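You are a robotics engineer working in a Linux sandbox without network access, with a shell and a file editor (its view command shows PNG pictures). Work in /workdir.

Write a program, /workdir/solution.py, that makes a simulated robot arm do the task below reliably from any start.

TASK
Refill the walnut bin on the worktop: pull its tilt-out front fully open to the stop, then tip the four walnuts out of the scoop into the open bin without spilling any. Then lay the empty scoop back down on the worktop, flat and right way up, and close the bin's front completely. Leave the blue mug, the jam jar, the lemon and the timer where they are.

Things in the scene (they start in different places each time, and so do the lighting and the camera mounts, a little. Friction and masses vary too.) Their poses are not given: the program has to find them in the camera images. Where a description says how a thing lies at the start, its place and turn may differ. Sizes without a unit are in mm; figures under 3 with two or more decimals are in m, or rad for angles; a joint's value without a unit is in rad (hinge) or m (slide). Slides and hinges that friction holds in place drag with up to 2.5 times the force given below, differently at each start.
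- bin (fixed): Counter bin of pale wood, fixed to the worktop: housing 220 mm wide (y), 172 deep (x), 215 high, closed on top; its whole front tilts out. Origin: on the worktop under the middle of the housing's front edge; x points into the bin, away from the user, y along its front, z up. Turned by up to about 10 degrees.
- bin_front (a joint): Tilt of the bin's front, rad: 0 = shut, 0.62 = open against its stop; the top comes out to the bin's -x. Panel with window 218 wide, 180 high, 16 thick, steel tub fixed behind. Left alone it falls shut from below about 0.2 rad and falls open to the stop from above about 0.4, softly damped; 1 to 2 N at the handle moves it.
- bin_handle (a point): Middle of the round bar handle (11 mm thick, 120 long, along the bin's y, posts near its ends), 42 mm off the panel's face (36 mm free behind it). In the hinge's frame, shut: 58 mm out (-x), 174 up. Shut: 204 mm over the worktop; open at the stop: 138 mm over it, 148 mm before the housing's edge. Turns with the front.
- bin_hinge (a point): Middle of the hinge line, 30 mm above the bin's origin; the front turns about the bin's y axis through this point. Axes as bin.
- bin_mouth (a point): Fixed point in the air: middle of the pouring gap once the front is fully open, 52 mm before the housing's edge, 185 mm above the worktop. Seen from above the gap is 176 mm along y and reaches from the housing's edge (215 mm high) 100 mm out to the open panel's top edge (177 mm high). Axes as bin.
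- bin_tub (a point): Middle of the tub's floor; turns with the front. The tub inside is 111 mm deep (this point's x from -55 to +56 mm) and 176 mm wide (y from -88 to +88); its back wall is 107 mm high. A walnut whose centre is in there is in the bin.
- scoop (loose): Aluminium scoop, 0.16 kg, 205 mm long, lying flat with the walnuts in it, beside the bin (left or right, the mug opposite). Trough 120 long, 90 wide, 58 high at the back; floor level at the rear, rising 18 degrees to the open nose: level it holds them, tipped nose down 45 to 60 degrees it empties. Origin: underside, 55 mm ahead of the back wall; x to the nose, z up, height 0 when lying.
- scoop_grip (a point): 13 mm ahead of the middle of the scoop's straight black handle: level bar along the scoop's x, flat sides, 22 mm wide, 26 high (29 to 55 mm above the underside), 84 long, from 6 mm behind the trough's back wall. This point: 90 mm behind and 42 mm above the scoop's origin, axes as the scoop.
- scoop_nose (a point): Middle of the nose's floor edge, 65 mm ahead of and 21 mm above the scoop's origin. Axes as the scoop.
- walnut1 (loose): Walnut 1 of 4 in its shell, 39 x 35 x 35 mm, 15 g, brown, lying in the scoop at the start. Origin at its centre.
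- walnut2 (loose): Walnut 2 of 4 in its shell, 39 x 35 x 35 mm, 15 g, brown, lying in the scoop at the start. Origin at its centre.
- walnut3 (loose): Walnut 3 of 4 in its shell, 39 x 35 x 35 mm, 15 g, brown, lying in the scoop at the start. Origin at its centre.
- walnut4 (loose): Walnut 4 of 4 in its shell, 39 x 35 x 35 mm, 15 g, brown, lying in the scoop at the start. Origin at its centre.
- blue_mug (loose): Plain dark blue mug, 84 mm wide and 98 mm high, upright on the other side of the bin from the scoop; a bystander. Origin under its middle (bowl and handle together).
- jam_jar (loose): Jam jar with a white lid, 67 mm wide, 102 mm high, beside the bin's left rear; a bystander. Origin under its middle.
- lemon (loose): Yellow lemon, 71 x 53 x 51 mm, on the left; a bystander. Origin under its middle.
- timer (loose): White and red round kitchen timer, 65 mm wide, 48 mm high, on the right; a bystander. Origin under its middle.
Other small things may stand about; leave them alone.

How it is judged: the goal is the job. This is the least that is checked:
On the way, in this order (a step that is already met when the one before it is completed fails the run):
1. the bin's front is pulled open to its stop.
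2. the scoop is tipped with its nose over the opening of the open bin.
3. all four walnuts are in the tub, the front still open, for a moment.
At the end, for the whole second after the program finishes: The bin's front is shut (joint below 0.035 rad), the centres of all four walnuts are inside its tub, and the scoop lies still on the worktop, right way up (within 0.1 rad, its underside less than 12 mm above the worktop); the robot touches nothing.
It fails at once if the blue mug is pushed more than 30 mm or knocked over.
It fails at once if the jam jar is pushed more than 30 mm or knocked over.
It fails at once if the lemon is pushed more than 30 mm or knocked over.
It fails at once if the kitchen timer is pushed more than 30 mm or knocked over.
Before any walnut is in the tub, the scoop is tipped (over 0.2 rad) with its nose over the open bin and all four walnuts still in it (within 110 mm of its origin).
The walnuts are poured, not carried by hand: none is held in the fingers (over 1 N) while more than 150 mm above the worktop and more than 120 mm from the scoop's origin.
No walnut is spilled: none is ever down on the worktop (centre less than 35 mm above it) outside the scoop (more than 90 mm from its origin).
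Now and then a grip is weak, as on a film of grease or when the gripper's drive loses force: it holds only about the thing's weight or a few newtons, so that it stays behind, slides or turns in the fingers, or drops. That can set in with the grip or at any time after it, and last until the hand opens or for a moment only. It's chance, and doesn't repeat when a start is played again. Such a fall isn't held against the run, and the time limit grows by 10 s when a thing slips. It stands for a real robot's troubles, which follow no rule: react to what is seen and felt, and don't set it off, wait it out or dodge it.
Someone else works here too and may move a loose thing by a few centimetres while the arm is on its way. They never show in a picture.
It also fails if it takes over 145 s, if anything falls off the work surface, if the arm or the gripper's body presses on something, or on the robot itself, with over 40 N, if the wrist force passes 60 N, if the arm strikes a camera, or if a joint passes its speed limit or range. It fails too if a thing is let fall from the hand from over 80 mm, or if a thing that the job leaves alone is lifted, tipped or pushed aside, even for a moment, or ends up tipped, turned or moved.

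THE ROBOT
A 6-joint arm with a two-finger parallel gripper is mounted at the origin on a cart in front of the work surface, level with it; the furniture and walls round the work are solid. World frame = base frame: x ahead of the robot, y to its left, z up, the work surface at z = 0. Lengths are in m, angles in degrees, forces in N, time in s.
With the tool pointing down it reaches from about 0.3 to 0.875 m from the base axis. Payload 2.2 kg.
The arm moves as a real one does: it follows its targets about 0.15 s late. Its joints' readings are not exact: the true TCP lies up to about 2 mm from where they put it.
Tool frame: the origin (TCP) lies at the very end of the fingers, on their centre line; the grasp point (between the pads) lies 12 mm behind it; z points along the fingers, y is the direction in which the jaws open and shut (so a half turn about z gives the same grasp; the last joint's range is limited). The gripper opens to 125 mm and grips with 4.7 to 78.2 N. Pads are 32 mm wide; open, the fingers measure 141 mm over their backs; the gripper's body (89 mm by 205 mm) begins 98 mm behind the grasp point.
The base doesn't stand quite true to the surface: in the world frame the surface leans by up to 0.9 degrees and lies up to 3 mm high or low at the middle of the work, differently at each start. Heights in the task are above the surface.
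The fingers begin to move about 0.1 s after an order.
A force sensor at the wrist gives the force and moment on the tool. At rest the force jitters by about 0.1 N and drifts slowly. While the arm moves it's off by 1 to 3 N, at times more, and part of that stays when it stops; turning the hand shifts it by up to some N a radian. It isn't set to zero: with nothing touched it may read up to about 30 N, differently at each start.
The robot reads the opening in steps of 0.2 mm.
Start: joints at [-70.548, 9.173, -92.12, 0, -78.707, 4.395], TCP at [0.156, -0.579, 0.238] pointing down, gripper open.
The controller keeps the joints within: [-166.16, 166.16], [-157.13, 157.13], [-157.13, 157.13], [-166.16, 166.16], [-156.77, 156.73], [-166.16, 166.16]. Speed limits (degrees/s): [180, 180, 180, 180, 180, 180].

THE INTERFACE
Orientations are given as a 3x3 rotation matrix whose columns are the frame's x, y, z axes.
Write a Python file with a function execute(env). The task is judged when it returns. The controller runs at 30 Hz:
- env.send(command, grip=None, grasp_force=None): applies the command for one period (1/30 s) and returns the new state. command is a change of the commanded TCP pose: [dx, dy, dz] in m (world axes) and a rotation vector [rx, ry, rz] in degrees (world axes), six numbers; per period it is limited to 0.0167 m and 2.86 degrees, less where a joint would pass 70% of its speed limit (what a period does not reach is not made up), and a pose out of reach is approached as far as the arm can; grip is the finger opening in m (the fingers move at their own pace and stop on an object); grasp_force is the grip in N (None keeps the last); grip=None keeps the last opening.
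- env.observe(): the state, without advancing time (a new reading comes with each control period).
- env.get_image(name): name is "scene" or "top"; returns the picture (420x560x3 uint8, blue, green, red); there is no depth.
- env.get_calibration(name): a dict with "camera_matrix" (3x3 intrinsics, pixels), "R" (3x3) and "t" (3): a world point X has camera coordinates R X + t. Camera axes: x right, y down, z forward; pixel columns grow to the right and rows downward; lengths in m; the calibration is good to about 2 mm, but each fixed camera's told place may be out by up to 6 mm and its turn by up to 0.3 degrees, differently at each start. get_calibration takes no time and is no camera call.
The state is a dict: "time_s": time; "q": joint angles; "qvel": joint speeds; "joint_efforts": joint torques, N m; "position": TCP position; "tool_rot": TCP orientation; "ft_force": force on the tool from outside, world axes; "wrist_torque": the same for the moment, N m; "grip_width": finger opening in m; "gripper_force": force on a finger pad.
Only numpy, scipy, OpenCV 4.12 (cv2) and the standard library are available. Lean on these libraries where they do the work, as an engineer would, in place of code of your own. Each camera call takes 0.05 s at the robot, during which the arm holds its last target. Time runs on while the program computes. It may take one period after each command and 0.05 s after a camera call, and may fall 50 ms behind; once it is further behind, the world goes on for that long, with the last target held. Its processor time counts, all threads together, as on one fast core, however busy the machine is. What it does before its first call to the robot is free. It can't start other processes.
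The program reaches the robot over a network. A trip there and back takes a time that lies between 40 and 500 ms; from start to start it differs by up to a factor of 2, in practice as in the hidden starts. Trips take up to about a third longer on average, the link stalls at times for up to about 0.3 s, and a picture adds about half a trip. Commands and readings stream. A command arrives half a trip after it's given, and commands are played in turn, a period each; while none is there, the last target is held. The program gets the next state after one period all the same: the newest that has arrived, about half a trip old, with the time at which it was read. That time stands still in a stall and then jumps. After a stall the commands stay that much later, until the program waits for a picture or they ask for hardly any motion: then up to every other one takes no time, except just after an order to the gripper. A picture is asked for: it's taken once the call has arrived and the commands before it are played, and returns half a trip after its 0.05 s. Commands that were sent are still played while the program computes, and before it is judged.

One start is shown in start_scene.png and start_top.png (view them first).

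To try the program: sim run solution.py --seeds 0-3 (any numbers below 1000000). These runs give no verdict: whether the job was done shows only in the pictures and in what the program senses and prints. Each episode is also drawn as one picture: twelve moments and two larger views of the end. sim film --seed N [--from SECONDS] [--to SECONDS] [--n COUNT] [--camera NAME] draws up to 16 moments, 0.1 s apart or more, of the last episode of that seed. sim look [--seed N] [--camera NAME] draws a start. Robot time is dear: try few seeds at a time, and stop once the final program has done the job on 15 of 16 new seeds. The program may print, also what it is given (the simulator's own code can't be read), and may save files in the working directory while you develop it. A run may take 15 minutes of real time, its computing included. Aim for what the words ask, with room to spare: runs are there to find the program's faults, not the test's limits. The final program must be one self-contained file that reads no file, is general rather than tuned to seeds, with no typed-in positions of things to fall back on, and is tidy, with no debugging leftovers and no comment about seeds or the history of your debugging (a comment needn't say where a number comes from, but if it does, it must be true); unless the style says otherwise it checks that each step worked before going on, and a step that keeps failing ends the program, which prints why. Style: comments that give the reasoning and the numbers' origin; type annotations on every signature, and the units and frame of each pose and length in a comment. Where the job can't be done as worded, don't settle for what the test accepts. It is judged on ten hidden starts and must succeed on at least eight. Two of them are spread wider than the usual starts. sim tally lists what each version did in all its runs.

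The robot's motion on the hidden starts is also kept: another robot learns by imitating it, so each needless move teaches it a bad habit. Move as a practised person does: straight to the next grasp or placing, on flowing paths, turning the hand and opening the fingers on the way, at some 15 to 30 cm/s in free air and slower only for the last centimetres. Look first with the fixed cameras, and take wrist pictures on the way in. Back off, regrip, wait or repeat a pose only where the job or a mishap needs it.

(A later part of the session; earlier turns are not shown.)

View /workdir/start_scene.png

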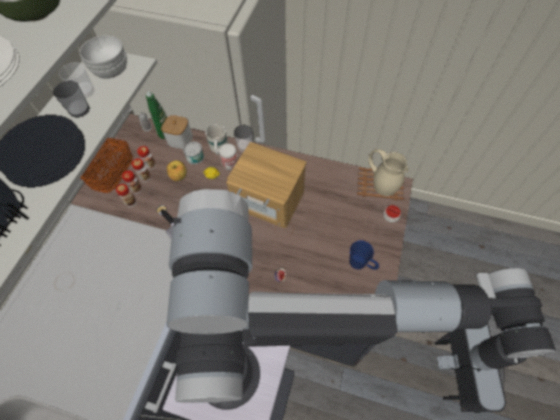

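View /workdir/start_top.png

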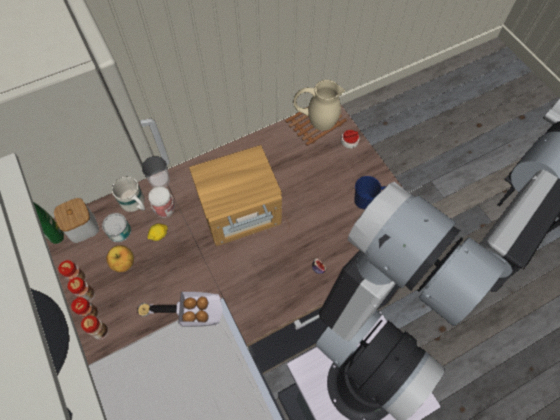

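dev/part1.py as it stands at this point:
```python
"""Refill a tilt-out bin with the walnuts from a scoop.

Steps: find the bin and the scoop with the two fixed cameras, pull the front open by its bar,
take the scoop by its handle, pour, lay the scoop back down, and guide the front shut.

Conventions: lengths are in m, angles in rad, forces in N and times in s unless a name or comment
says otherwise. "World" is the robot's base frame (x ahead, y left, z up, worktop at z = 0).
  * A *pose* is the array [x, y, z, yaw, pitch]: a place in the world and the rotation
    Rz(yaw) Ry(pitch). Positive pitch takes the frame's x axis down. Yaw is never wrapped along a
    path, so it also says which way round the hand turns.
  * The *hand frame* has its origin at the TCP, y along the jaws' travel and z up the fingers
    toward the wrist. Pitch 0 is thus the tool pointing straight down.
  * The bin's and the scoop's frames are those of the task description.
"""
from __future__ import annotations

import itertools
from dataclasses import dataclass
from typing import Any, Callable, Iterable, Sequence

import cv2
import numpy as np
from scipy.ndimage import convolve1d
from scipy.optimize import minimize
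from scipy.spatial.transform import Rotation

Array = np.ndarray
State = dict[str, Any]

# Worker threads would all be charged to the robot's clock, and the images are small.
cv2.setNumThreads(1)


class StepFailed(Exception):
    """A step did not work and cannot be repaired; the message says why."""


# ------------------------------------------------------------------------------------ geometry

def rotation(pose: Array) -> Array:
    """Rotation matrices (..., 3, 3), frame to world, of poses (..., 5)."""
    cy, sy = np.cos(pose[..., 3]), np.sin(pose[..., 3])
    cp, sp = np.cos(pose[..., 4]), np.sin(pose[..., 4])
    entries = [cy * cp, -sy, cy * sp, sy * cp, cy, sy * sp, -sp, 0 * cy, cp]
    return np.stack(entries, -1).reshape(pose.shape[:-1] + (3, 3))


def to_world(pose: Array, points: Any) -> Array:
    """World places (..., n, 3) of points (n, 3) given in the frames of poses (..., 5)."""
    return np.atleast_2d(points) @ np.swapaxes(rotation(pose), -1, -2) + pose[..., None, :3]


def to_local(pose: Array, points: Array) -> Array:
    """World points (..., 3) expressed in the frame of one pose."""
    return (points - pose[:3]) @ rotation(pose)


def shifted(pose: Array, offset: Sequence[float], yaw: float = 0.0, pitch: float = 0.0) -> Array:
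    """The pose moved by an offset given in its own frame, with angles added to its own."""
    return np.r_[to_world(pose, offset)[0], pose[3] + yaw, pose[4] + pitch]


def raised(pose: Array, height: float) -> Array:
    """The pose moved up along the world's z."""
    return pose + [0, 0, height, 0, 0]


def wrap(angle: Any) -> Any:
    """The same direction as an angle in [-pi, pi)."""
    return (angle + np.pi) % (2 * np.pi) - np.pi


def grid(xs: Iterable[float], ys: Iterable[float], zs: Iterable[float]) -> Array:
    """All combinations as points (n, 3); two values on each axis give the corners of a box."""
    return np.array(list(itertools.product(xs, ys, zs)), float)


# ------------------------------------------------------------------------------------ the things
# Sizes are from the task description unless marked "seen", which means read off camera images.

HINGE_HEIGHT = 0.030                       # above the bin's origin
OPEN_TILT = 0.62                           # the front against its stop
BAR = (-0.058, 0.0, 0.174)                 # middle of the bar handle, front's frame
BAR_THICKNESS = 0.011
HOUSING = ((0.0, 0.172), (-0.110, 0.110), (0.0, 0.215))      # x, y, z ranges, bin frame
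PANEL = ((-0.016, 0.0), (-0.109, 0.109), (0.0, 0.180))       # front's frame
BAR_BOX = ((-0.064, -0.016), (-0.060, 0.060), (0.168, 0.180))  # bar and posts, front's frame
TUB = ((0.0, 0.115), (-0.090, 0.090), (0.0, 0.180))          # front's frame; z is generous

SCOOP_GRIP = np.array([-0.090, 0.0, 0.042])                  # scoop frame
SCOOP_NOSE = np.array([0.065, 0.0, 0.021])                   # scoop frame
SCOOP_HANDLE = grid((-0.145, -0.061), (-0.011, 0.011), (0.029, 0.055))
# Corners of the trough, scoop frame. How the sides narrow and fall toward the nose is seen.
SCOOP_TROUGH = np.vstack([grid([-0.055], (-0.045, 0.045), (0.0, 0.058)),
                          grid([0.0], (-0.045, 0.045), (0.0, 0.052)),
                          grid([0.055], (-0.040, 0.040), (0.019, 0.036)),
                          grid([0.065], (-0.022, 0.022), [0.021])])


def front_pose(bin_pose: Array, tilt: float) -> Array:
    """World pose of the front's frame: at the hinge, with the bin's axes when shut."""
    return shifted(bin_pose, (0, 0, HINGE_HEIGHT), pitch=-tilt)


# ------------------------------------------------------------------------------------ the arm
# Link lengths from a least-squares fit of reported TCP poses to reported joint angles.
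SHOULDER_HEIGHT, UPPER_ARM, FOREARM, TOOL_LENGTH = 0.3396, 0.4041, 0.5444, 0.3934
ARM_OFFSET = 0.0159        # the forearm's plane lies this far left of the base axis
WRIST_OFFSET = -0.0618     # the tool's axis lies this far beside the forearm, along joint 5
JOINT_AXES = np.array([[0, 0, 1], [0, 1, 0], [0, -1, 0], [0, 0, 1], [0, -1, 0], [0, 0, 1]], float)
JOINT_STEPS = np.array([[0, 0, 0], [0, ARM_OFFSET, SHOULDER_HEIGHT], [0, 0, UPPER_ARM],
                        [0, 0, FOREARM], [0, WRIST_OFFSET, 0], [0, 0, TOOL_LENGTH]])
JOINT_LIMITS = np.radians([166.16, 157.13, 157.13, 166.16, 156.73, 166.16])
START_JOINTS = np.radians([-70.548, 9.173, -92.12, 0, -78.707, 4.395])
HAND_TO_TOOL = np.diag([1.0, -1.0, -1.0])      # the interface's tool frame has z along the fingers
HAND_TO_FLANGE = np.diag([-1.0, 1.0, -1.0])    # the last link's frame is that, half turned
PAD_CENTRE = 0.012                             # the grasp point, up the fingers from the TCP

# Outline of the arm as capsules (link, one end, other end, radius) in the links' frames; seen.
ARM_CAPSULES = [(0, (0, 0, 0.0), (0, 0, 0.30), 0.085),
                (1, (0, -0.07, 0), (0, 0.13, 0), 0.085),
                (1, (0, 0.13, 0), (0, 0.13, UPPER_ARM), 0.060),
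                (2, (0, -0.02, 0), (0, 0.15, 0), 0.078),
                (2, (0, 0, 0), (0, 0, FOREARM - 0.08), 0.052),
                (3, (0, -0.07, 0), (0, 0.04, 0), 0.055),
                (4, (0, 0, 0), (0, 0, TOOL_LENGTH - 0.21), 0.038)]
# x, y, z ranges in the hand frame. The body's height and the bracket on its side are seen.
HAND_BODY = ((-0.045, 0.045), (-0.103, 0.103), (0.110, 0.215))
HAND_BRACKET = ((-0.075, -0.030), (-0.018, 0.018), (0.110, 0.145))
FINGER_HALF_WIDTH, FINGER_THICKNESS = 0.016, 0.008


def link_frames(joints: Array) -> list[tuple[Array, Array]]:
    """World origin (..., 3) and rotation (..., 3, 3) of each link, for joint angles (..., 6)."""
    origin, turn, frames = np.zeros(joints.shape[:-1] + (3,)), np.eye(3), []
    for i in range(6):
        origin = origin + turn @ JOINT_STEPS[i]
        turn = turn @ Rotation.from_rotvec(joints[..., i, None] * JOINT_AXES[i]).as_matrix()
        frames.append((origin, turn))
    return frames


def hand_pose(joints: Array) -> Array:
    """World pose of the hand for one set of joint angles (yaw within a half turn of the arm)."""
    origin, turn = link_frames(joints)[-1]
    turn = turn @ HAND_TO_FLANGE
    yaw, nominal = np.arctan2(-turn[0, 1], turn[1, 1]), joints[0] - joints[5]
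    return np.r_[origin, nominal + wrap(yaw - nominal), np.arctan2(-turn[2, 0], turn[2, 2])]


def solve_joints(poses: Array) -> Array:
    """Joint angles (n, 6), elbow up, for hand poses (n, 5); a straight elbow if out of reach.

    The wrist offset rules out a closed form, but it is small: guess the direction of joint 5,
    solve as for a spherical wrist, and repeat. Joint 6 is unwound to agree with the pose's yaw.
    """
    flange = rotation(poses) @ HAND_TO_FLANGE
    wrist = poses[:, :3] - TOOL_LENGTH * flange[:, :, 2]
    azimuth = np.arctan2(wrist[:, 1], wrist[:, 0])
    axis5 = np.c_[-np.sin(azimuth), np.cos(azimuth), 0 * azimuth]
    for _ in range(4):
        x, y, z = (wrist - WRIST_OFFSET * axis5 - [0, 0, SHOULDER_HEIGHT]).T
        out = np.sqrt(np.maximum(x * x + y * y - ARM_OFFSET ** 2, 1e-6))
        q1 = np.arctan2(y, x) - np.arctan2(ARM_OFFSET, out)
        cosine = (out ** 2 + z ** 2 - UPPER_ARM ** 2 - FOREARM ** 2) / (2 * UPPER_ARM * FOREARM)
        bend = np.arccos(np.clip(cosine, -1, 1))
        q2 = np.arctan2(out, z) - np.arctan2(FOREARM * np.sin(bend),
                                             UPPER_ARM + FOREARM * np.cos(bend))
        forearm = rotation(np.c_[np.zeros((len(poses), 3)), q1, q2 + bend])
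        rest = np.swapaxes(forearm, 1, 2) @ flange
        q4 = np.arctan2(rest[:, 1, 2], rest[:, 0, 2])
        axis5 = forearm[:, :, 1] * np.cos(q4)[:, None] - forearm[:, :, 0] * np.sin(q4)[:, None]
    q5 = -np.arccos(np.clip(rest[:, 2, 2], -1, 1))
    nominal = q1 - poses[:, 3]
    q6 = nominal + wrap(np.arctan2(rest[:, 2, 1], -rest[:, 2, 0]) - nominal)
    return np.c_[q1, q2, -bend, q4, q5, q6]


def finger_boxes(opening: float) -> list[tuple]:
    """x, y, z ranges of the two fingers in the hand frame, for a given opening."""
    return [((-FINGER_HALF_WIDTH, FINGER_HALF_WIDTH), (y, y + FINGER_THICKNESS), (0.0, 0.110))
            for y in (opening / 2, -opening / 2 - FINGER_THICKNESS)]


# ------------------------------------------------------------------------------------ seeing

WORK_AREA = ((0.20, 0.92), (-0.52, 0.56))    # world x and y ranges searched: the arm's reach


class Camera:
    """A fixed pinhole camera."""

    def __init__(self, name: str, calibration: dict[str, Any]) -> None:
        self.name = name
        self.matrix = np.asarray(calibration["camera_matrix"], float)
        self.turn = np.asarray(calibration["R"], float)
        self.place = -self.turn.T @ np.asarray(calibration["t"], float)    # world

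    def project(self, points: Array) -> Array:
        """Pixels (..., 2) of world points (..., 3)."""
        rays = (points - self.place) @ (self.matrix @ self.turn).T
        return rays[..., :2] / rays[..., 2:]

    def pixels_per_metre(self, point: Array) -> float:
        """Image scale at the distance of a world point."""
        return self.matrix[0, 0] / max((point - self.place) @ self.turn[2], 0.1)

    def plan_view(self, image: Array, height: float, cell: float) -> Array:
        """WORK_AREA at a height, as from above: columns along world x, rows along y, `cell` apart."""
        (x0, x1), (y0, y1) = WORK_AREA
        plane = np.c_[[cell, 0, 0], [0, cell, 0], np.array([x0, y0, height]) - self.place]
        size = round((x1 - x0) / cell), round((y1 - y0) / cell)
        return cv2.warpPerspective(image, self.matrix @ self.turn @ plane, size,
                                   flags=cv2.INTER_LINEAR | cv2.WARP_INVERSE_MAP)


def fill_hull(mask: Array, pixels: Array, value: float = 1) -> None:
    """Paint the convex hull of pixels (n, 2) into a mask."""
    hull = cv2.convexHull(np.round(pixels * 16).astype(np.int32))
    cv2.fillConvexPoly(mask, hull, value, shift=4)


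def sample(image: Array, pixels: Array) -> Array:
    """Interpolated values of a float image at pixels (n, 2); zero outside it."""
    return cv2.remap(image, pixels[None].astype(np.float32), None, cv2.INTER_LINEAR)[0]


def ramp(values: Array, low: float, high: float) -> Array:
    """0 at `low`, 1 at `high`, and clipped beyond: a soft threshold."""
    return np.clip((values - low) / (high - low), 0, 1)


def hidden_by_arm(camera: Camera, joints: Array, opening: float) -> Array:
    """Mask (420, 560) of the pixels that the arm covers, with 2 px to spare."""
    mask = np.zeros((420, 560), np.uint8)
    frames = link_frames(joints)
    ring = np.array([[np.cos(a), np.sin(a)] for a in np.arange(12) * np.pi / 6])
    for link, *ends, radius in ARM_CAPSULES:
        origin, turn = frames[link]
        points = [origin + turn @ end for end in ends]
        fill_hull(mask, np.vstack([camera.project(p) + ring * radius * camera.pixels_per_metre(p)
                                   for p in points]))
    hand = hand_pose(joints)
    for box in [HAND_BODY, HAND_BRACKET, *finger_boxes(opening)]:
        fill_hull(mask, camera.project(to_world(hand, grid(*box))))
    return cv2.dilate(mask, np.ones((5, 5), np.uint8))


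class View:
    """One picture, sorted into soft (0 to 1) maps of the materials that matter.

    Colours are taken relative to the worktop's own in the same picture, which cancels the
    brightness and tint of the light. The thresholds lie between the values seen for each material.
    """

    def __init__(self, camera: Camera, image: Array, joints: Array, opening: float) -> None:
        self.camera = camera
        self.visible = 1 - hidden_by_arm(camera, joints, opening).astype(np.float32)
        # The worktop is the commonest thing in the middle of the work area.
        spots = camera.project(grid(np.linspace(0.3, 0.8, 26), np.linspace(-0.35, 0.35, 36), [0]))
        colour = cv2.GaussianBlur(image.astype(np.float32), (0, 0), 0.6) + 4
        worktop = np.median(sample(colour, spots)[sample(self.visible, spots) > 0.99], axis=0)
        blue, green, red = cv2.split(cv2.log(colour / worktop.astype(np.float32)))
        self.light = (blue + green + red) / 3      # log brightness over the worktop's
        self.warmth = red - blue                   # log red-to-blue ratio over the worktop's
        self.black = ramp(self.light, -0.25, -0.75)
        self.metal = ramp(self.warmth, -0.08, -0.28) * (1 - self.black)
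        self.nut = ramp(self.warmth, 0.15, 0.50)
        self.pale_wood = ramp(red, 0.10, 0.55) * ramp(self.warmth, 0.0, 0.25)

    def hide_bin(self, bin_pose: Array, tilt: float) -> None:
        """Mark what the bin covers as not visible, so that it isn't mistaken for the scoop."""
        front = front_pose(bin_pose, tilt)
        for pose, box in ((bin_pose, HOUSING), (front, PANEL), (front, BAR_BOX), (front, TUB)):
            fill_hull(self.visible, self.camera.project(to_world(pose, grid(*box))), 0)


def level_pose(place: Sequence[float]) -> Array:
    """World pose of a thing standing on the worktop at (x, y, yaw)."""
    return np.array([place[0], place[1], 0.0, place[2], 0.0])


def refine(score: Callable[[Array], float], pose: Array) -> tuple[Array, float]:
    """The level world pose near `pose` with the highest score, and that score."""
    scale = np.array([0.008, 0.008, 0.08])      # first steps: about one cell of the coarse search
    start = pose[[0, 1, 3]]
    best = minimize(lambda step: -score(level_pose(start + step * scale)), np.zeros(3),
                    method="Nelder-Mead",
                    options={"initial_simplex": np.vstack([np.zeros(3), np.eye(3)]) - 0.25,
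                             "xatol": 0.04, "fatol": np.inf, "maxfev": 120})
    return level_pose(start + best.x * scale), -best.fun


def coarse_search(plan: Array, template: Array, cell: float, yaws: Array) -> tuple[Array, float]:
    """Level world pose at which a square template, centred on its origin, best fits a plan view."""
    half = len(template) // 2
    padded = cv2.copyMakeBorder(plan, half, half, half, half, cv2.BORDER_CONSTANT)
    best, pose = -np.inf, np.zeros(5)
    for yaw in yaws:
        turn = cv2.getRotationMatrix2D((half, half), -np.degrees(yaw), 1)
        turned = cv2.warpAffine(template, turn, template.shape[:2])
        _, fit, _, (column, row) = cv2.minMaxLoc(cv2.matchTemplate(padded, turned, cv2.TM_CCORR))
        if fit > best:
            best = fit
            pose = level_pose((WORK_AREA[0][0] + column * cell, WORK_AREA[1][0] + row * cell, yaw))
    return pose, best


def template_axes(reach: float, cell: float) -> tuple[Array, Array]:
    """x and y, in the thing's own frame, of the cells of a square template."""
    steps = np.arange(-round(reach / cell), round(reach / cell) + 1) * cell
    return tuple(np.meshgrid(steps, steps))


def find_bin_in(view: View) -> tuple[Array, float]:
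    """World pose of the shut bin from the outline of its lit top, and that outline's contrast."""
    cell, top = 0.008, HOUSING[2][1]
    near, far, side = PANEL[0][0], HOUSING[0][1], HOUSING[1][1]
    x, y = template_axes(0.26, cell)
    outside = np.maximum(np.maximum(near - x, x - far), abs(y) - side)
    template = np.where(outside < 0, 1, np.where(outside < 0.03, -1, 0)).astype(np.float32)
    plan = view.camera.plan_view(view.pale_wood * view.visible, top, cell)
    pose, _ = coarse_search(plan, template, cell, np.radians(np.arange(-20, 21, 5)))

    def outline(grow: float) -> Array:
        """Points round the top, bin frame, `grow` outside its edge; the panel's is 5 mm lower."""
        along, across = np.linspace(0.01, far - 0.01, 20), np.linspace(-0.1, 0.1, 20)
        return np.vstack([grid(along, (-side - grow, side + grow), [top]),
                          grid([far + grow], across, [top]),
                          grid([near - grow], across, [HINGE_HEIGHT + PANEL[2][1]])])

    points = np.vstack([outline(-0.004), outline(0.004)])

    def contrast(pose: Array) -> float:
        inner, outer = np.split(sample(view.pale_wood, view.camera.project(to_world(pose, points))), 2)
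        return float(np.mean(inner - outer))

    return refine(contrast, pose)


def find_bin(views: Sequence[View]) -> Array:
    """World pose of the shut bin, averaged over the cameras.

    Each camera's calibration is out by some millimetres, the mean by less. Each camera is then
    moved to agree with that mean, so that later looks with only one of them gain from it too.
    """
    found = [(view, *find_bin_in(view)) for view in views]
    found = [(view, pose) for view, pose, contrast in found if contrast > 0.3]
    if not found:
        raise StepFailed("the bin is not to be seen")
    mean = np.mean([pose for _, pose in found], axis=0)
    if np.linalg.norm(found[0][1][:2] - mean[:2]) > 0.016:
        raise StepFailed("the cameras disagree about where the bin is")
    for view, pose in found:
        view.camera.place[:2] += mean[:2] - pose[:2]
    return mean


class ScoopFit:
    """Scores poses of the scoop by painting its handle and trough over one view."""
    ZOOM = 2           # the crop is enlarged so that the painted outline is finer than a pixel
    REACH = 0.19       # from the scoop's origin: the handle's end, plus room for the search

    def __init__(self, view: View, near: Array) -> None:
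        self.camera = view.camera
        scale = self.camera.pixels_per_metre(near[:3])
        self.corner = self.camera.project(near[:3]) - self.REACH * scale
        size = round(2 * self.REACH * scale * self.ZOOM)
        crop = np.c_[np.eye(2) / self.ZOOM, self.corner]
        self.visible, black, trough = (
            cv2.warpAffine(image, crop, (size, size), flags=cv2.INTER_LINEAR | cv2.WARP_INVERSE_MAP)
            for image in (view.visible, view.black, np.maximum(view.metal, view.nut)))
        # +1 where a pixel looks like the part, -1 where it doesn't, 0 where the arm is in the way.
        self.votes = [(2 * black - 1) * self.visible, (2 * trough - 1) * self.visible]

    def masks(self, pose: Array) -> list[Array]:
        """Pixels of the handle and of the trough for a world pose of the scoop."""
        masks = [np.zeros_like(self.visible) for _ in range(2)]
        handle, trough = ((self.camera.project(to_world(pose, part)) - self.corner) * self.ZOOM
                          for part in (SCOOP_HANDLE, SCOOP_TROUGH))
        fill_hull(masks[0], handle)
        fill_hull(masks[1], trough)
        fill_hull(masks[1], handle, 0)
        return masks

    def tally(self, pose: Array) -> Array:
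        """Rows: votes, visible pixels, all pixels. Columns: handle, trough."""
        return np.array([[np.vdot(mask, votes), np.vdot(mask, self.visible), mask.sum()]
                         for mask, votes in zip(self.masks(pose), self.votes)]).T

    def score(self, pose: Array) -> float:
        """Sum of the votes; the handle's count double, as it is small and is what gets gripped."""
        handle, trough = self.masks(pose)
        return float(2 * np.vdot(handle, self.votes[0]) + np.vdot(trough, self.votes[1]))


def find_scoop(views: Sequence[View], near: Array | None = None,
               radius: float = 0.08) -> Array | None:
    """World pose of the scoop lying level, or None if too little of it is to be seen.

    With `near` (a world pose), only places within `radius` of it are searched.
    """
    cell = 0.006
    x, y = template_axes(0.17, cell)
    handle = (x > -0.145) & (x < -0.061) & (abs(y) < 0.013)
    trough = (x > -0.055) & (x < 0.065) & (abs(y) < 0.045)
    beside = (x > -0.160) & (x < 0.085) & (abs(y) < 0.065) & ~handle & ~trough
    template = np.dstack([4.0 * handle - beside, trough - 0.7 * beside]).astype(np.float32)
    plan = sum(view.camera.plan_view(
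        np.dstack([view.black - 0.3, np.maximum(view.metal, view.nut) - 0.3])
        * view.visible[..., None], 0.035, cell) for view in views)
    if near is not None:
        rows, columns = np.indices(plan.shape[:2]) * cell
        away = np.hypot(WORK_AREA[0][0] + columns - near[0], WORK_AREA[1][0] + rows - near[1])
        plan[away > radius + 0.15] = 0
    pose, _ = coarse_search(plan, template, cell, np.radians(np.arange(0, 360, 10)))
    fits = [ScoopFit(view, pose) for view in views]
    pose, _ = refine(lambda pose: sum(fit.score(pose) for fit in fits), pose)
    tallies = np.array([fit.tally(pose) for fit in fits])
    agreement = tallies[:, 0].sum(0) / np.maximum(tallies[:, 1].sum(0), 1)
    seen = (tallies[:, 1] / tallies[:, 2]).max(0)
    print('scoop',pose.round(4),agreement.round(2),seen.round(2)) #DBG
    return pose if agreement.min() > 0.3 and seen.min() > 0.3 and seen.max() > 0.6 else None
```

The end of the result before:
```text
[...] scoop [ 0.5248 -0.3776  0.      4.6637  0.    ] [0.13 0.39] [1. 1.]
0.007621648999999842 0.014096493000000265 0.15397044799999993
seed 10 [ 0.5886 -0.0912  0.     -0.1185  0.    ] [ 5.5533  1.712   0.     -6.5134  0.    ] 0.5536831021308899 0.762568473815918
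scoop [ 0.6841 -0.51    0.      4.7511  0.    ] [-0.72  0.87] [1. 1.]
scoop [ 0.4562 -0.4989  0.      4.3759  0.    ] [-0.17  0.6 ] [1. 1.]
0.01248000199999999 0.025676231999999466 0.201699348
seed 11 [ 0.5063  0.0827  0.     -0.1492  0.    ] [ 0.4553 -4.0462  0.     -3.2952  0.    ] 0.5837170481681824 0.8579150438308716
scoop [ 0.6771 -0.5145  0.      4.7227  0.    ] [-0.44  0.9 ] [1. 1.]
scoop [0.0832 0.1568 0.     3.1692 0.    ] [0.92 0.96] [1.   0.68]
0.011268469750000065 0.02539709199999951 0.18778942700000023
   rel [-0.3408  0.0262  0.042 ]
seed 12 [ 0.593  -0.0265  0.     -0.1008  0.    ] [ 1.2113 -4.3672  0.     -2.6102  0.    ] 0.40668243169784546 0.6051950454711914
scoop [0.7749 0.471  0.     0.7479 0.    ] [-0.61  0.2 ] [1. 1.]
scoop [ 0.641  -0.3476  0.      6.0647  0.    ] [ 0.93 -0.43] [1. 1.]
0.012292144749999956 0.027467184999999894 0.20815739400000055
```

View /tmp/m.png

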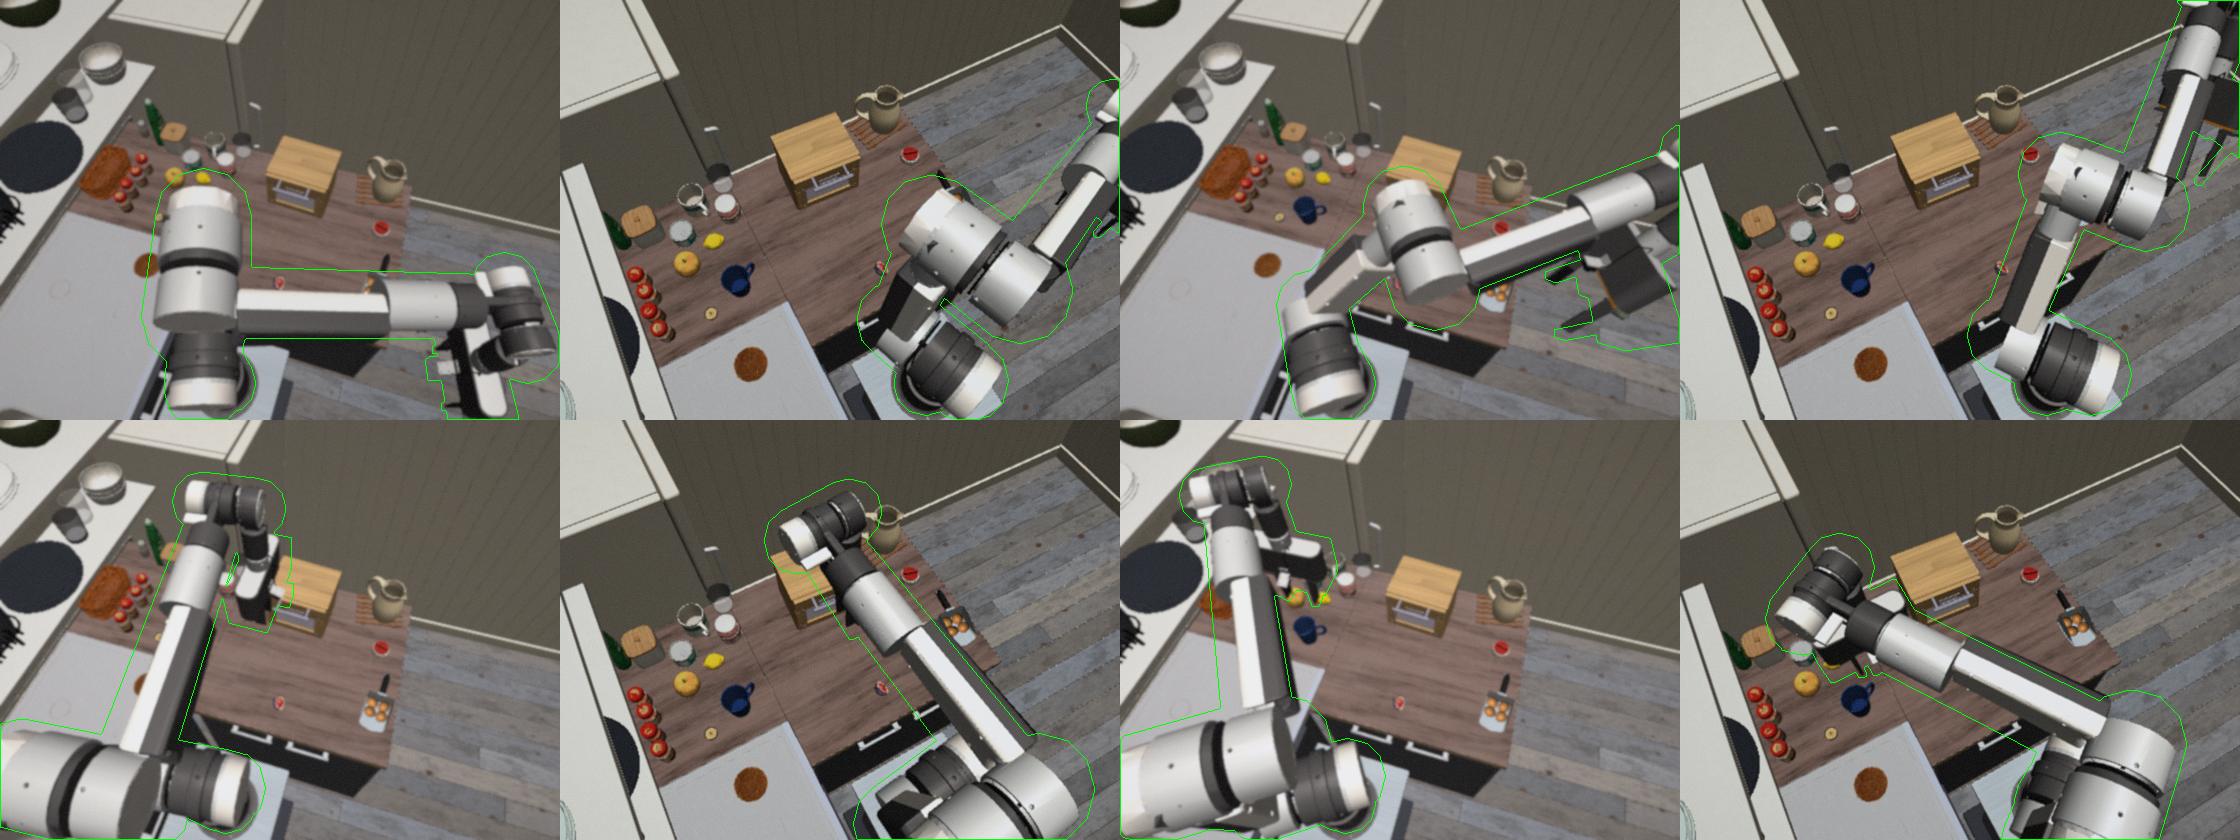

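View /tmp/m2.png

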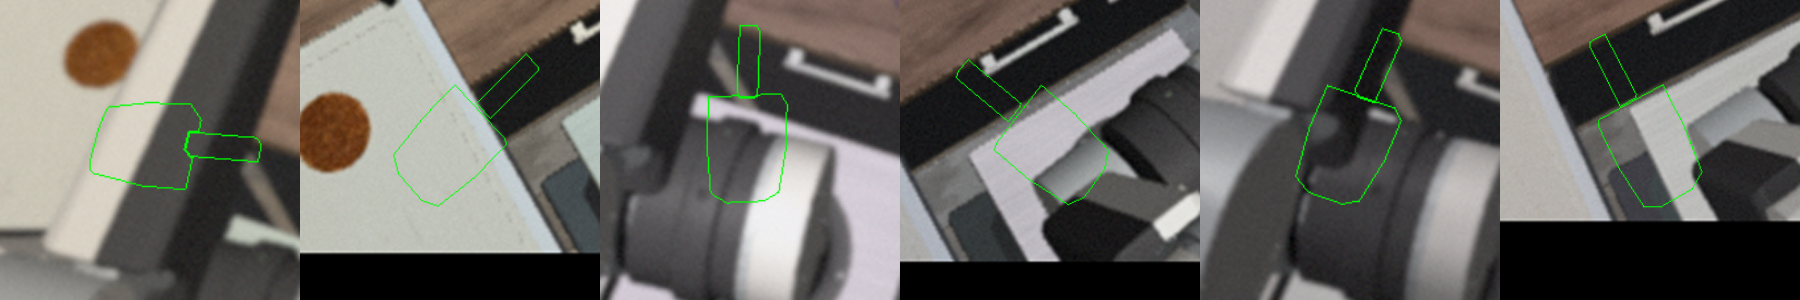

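```bash
cd /workdir; cat > dev/t2.py <<'E'
import sys,time,pickle;sys.path.insert(0,'dev')
from part1 import *
o=[]
for sd,n,p in [(0,'top',(.5,.28)),(3,'top',(.5,.22)),(1,'top',(.48,.3)),(8,'top',(.52,-.3)),(8,'scene',(.52,-.3)),(6,'scene',(.48,-.25)),(9,'scene',(.52,-.35))]:
    D=pickle.load(open(f'data/s{sd}.pkl','rb'));c=Camera(n,D['cal'][n]);s,im=D['im'][1]
    v=View(c,im[n],np.radians(s['q']),.04);u,w=c.project(np.r_[p,0.03]).astype(int);sl=np.s_[w-42:w+42,u-42:u+42]
    col=[im[n][sl]]+[cv2.applyColorMap((ramp(a[sl],-1.2,1.2)*255).astype('u1'),cv2.COLORMAP_JET) for a in(v.light,v.warmth)]+[(np.dstack([v.metal,v.black,v.nut])[sl]*255).astype('u1')]
    o.append(cv2.resize(np.vstack(col),None,fx=3,fy=3,interpolation=cv2.INTER_CUBIC))
    print(sd,n,v.light[sl].min(),v.light[sl].max(),v.warmth[sl].min(),v.warmth[sl].max(),np.median(im[n][sl].reshape(-1,3),0))
cv2.imwrite('/tmp/m.png',np.hstack(o))
E
python3 dev/t2.py
```

View /tmp/m.png

```text
0 top -1.8553023 0.78872246 -0.4879464 1.4382577 [ 93. 106. 132.]
3 top -1.4875785 0.68900675 -0.41209465 0.7594239 [ 95. 107. 134.]
1 top -1.8656312 0.67001003 -0.6132045 0.7620772 [ 87. 105. 129.]
8 top -1.7123451 0.7279503 -0.36877093 1.3918456 [ 95. 103. 124.]
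8 scene -0.84030896 0.6120916 -0.27535528 1.0201049 [115. 122. 146.]
6 scene -0.95940185 0.58687 -0.31588557 0.96145713 [ 87.  97. 119.]
9 scene -1.1722447 0.5849088 -0.35529065 1.2724128 [100. 108. 130.]
```

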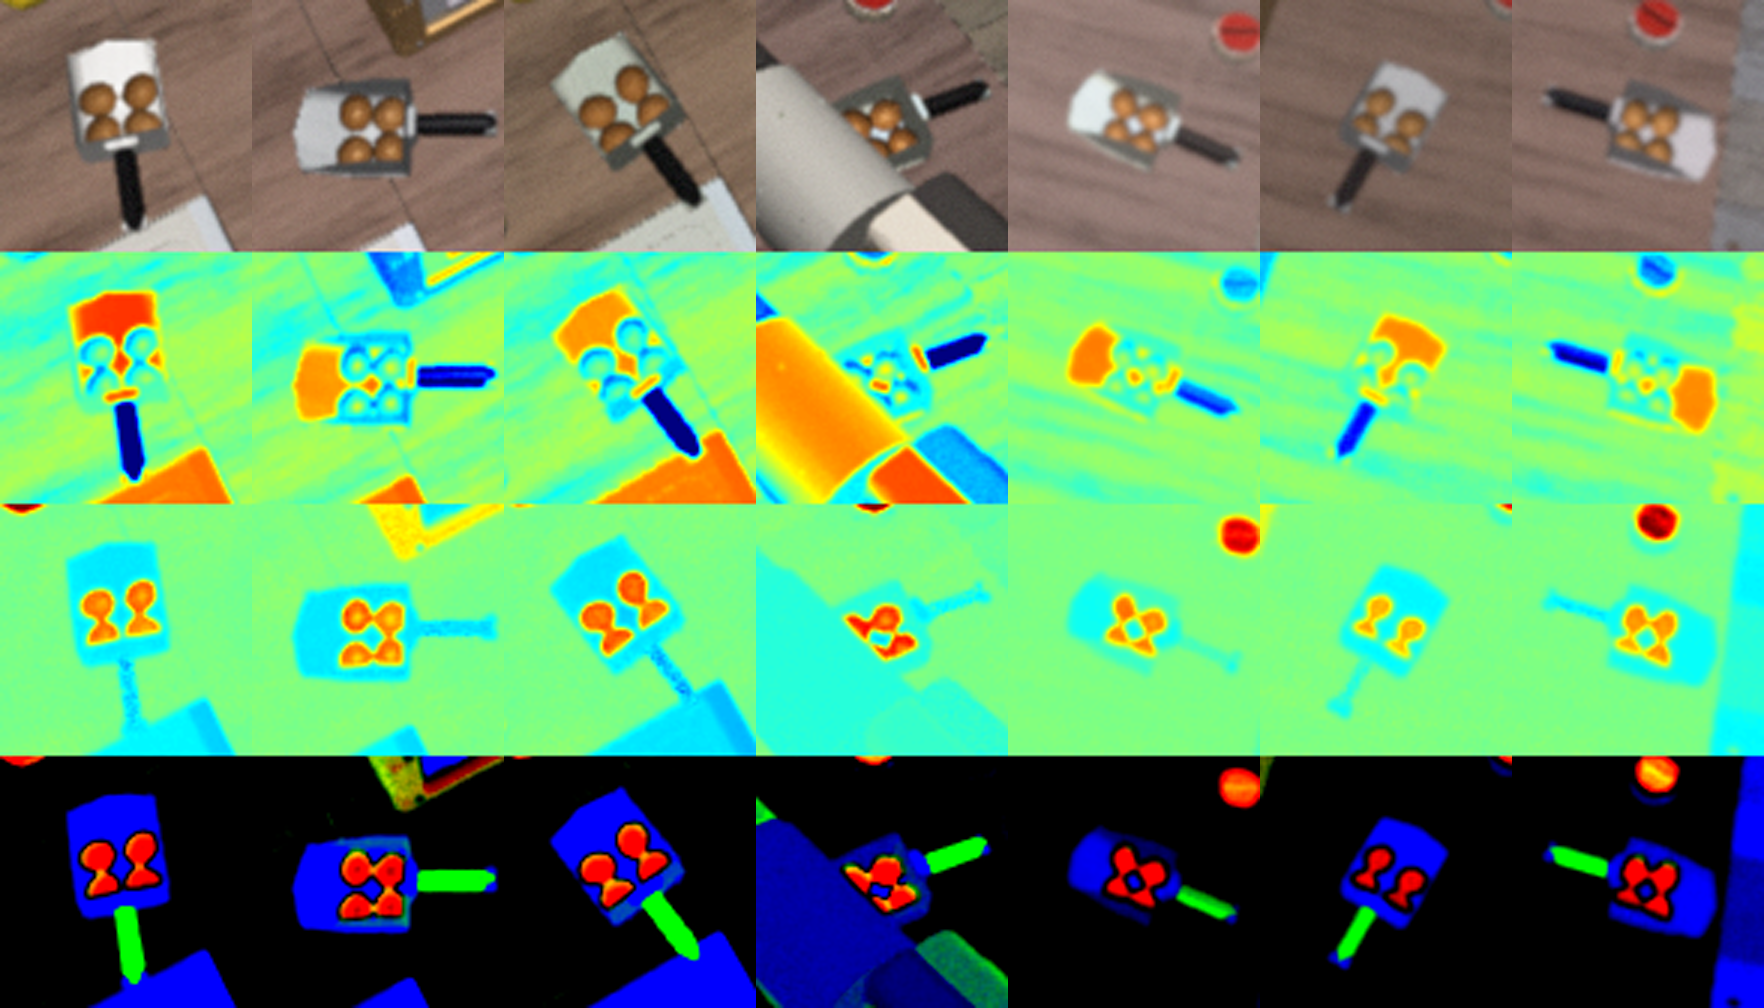

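```bash
cd /workdir; python3 - <<'E'
s=open('dev/part1.py').read()
s=s.replace('''        self.light = (blue + green + red) / 3      # log brightness over the worktop's
        self.warmth = red - blue                   # log red-to-blue ratio over the worktop's
        self.black = ramp(self.light, -0.25, -0.75)
        self.metal = ramp(self.warmth, -0.08, -0.28) * (1 - self.black)
        self.nut = ramp(self.warmth, 0.15, 0.50)
        self.pale_wood = ramp(red, 0.10, 0.55) * ramp(self.warmth, 0.0, 0.25)
''','''        light = (blue + green + red) / 3      # log brightness over the worktop's
        warmth = red - blue                   # log red-to-blue ratio; the grain hardly shows in it
        self.black = ramp(light, -0.25, -0.65) * ramp(warmth, 0.3, 0.1)
        self.nut = ramp(warmth, 0.12, 0.32)
        self.pale_wood = ramp(red, 0.10, 0.55) * ramp(warmth, 0.0, 0.25)
        # Anything but worktop. Closing fills the seam where walnut and metal blur to its colour.
        self.thing = cv2.morphologyEx(np.maximum(ramp(warmth, -0.05, -0.17), self.nut),
                                      cv2.MORPH_CLOSE, np.ones((3, 3), np.uint8))
''')
s=s.replace("self.visible, black, trough = (","self.visible, black, thing, self.nut = (").replace("(view.visible, view.black, np.maximum(view.metal, view.nut)))","(view.visible, view.black, view.thing, view.nut))")
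s=s.replace("(2 * trough - 1) * self.visible]","(2 * thing - 1) * self.visible]")
a=s.index("    def tally(");b=s.index("    def score(")
s=s[:a]+'''    def tally(self, pose: Array) -> Array:
        """Sums over the handle (column 0) and trough (1): votes, walnut, visible and all pixels."""
        layers = self.nut * self.visible, self.visible, np.ones_like(self.visible)
        return np.array([[np.vdot(mask, layer) for layer in (votes, *layers)]
                         for mask, votes in zip(self.masks(pose), self.votes)]).T

'''+s[b:]
s=s[:s.index("def find_scoop(")]+'''def scoop_template(cell: float) -> Array:
    """The scoop from above, as weights for the maps black, thing and nut.

    Each part is weighed against its surroundings, so that large even areas score nothing.
    """
    x, y = template_axes(0.17, cell)
    handle = (x > -0.140) & (x < -0.064) & (abs(y) < 0.012)
    trough = (x > -0.055) & (x < 0.060) & (abs(y) < 0.044)
    load = trough & (x < 0.025) & (abs(y) < 0.036)
    by_handle = (x > -0.140) & (x < -0.064) & (abs(y) > 0.022) & (abs(y) < 0.040)
    by_trough = (x > -0.060) & (x < 0.090) & (abs(y) < 0.074) & ((x > 0.075) | (abs(y) > 0.058))
    pairs = (handle, by_handle | trough), (trough, by_trough | by_handle), (load, trough & ~load)
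    return np.dstack([part / part.sum() - rest / rest.sum() for part, rest in pairs]).astype(np.float32)


def find_scoop(views: Sequence[View], near: Array | None = None, loaded: bool = True) -> Array | None:
    """World pose of the scoop lying level, or None if too little of it is to be seen.

    With `near` (a world pose) only its surroundings are searched. `loaded` asks for walnuts in it.
    """
    cell = 0.007
    plans = [view.camera.plan_view(np.dstack([view.black, view.thing, view.nut, view.visible])
                                   * view.visible[..., None], 0.035, cell) for view in views]
    total = np.sum(plans, axis=0)
    plan = total[..., :3] / np.maximum(total[..., 3:], 1)      # mean of the views that see a cell
    if near is not None:
        rows, columns = np.indices(plan.shape[:2]) * cell
        away = np.hypot(WORK_AREA[0][0] + columns - near[0], WORK_AREA[1][0] + rows - near[1])
        plan[away > 0.24] = 0
    pose, fit = coarse_search(plan, scoop_template(cell), cell, np.radians(np.arange(0, 360, 12)))
    fits = [ScoopFit(view, pose) for view in views]
    pose, _ = refine(lambda pose: sum(fit.score(pose) for fit in fits), pose)
    votes, nut, visible, whole = np.stack([fit.tally(pose) for fit in fits], axis=1)
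    agreement = votes.sum(0) / np.maximum(visible.sum(0), 1)
    nut_share = nut[:, 1].sum() / max(visible[:, 1].sum(), 1)
    seen = (visible / whole).max(0)
    print('scoop',pose.round(4),round(fit,2),agreement.round(2),seen.round(2),nut_share.round(2)) #DBG
    if agreement[0] < 0.0 or agreement[1] < 0.4 or seen.min() < 0.4:
        return None
    return pose if not loaded or 0.1 < nut_share < 0.7 else None
'''
s=s.replace("WORK_AREA = ((0.20, 0.92), (-0.52, 0.56))","WORK_AREA = ((0.24, 0.92), (-0.52, 0.56))")
open('dev/part1.py','w').write(s)
E
OMP_NUM_THREADS=1 OPENBLAS_NUM_THREADS=1 python3 dev/t1.py | tail -n +9
```

View /tmp/m2.png

```text
seed 0 [ 0.6289 -0.0127  0.     -0.1639  0.    ] [-6.3342  2.7604  0.     -2.6171  0.    ] 0.5239185094833374 0.7386333346366882
scoop [0.5348 0.2758 0.     6.0043 0.    ] 2.14 [0.39 0.96] [1. 1.] 0.25
scoop [0.5351 0.2757 0.     6.008  0.    ] 2.13 [0.39 0.93] [1. 1.] 0.23
0.01455095575000001 0.020088208999999968 0.18462272700000004
   rel [-0.229   0.2793  0.042 ]
seed 1 [ 0.5737 -0.0236  0.      0.14    0.    ] [ 7.6045 -6.9761  0.     -4.9349  0.    ] 0.5890932083129883 0.8075424432754517
scoop [0.524  0.2963 0.     0.1361 0.    ] 2.22 [0.48 0.95] [1. 1.] 0.27
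scoop [0.5233 0.297  0.     0.1505 0.    ] 2.21 [0.46 0.94] [1. 1.] 0.27
0.013891585250000005 0.023115119000000073 0.16733149199999997
   rel [-0.0952  0.3236  0.042 ]
seed 2 [ 0.5432 -0.1237  0.     -0.1339  0.    ] [-9.2819  6.374   0.     -1.3294  0.    ] 0.6305891275405884 0.7941209673881531
scoop [ 0.5235  0.3639  0.     -0.0498  0.    ] 2.28 [0.46 0.96] [1. 1.] 0.26
scoop [ 0.5236  0.3639  0.     -0.0494  0.    ] 2.28 [0.45 0.96] [1. 1.] 0.27
0.011176159500000005 0.019047005000000006 0.17222166100000003
   rel [-0.1742  0.4731  0.042 ]
seed 3 [0.5736 0.0598 0.     0.0268 0.    ] [-1.6449  4.0372  0.     -2.3203  0.    ] 0.6354445815086365 0.8038367033004761
scoop [0.5107 0.2433 0.     1.0609 0.    ] 2.37 [0.27 0.93] [1. 1.] 0.25
scoop [0.5123 0.243  0.     1.0596 0.    ] 2.22 [0.2  0.91] [1. 1.] 0.22
0.010963554749999993 0.022004413999999972 0.17745107399999993
   rel [-0.1025  0.1075  0.042 ]
seed 4 [ 0.6062  0.1014  0.     -0.1379  0.    ] [ 2.5721 -3.8429  0.      4.7435  0.    ] 0.5300798416137695 0.7402248382568359
scoop [ 0.5459  0.3219  0.     -0.0444  0.    ] 2.38 [0.43 0.95] [1. 1.] 0.27
scoop [ 0.5459  0.3223  0.     -0.0375  0.    ] 2.38 [0.41 0.95] [1. 1.] 0.27
0.011598478999999995 0.02193017500000005 0.17653684699999994
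   rel [-0.1796  0.2015  0.042 ]
seed 6 [ 0.542   0.0336  0.     -0.0329  0.    ] [ 6.3217  8.1932  0.     -8.5973  0.    ] 0.5392231941223145 0.7447811365127563
scoop [ 0.4993 -0.2557  0.      6.0477  0.    ] 1.81 [0.32 0.94] [0.62 1.  ] 0.16
scoop [ 0.5002 -0.2573  0.      6.0169  0.    ] 2.04 [0.13 0.95] [1. 1.] 0.18
0.01143081849999994 0.019059037000000334 0.17759583799999978
   rel [-0.1198 -0.2713  0.042 ]
seed 7 [ 0.5827  0.0558  0.     -0.0913  0.    ] [-3.8072 -0.2378  0.     -9.3193  0.    ] 0.5174795389175415 0.7461471557617188
scoop [0.5434 0.3187 0.     0.4374 0.    ] 2.34 [0.4  0.97] [1. 1.] 0.27
scoop [0.5432 0.319  0.     0.4401 0.    ] 2.34 [0.39 0.96] [1. 1.] 0.27
0.012080761999999967 0.02132524999999985 0.17042587200000003
   rel [-0.141   0.2129  0.042 ]
seed 8 [0.5809 0.0753 0.     0.0928 0.    ] [ 3.7222 -2.5908  0.     -0.2108  0.    ] 0.5897599458694458 0.8173503875732422
scoop [ 0.5263 -0.2794  0.      1.3747  0.    ] 2.19 [-0.09  0.77] [0.95 0.98] 0.18
scoop [ 0.529  -0.2801  0.      1.4005  0.    ] 2.24 [-0.01  0.76] [1. 1.] 0.25
0.010811934750000085 0.022871215999999972 0.15476738299999981
seed 9 [0.6081 0.0361 0.     0.0893 0.    ] [-9.1369  4.1199  0.     -0.2918  0.    ] 0.5185368657112122 0.7341408729553223
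scoop [ 0.5254 -0.3846  0.      4.6938  0.    ] 2.04 [0.09 0.91] [1.   0.94] 0.19
scoop [ 0.5251 -0.3803  0.      4.669   0.    ] 2.03 [0.17 0.91] [1. 1.] 0.21
0.010965198250000086 0.02060594800000004 0.15678546000000004
   rel [-0.1079 -0.3181  0.042 ]
seed 10 [ 0.5886 -0.0912  0.     -0.1185  0.    ] [ 5.5533  1.712   0.     -6.5134  0.    ] 0.5536831021308899 0.762568473815918
scoop [0.5268 0.3395 0.     1.2164 0.    ] 2.34 [0.18 0.96] [1. 1.] 0.23
scoop [0.5264 0.3397 0.     1.2016 0.    ] 2.33 [0.14 0.95] [1. 1.] 0.23
0.010928366999999994 0.020059717000000532 0.15289744599999988
   rel [-0.135   0.3333  0.042 ]
seed 11 [ 0.5063  0.0827  0.     -0.1492  0.    ] [ 0.4553 -4.0462  0.     -3.2952  0.    ] 0.5837170481681824 0.8579150438308716
scoop [0.6678 0.4508 0.     2.293  0.    ] 1.67 [-0.74  0.3 ] [1. 1.] 0.47
scoop [ 0.3994 -0.2636  0.      3.4921  0.    ] 1.97 [-0.    0.94] [1. 1.] 0.22
0.00828729149999985 0.014595342999999872 0.1360558799999998
seed 12 [ 0.593  -0.0265  0.     -0.1008  0.    ] [ 1.2113 -4.3672  0.     -2.6102  0.    ] 0.40668243169784546 0.6051950454711914
scoop [ 0.5509  0.3424  0.     -0.0706  0.    ] 2.32 [0.4  0.97] [1. 1.] 0.25
scoop [ 0.5509  0.3423  0.     -0.073   0.    ] 2.31 [0.39 0.97] [1. 1.] 0.25
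0.009620344500000044 0.026165726000000333 0.19977475100000053
   rel [-0.169   0.3603  0.042 ]
```

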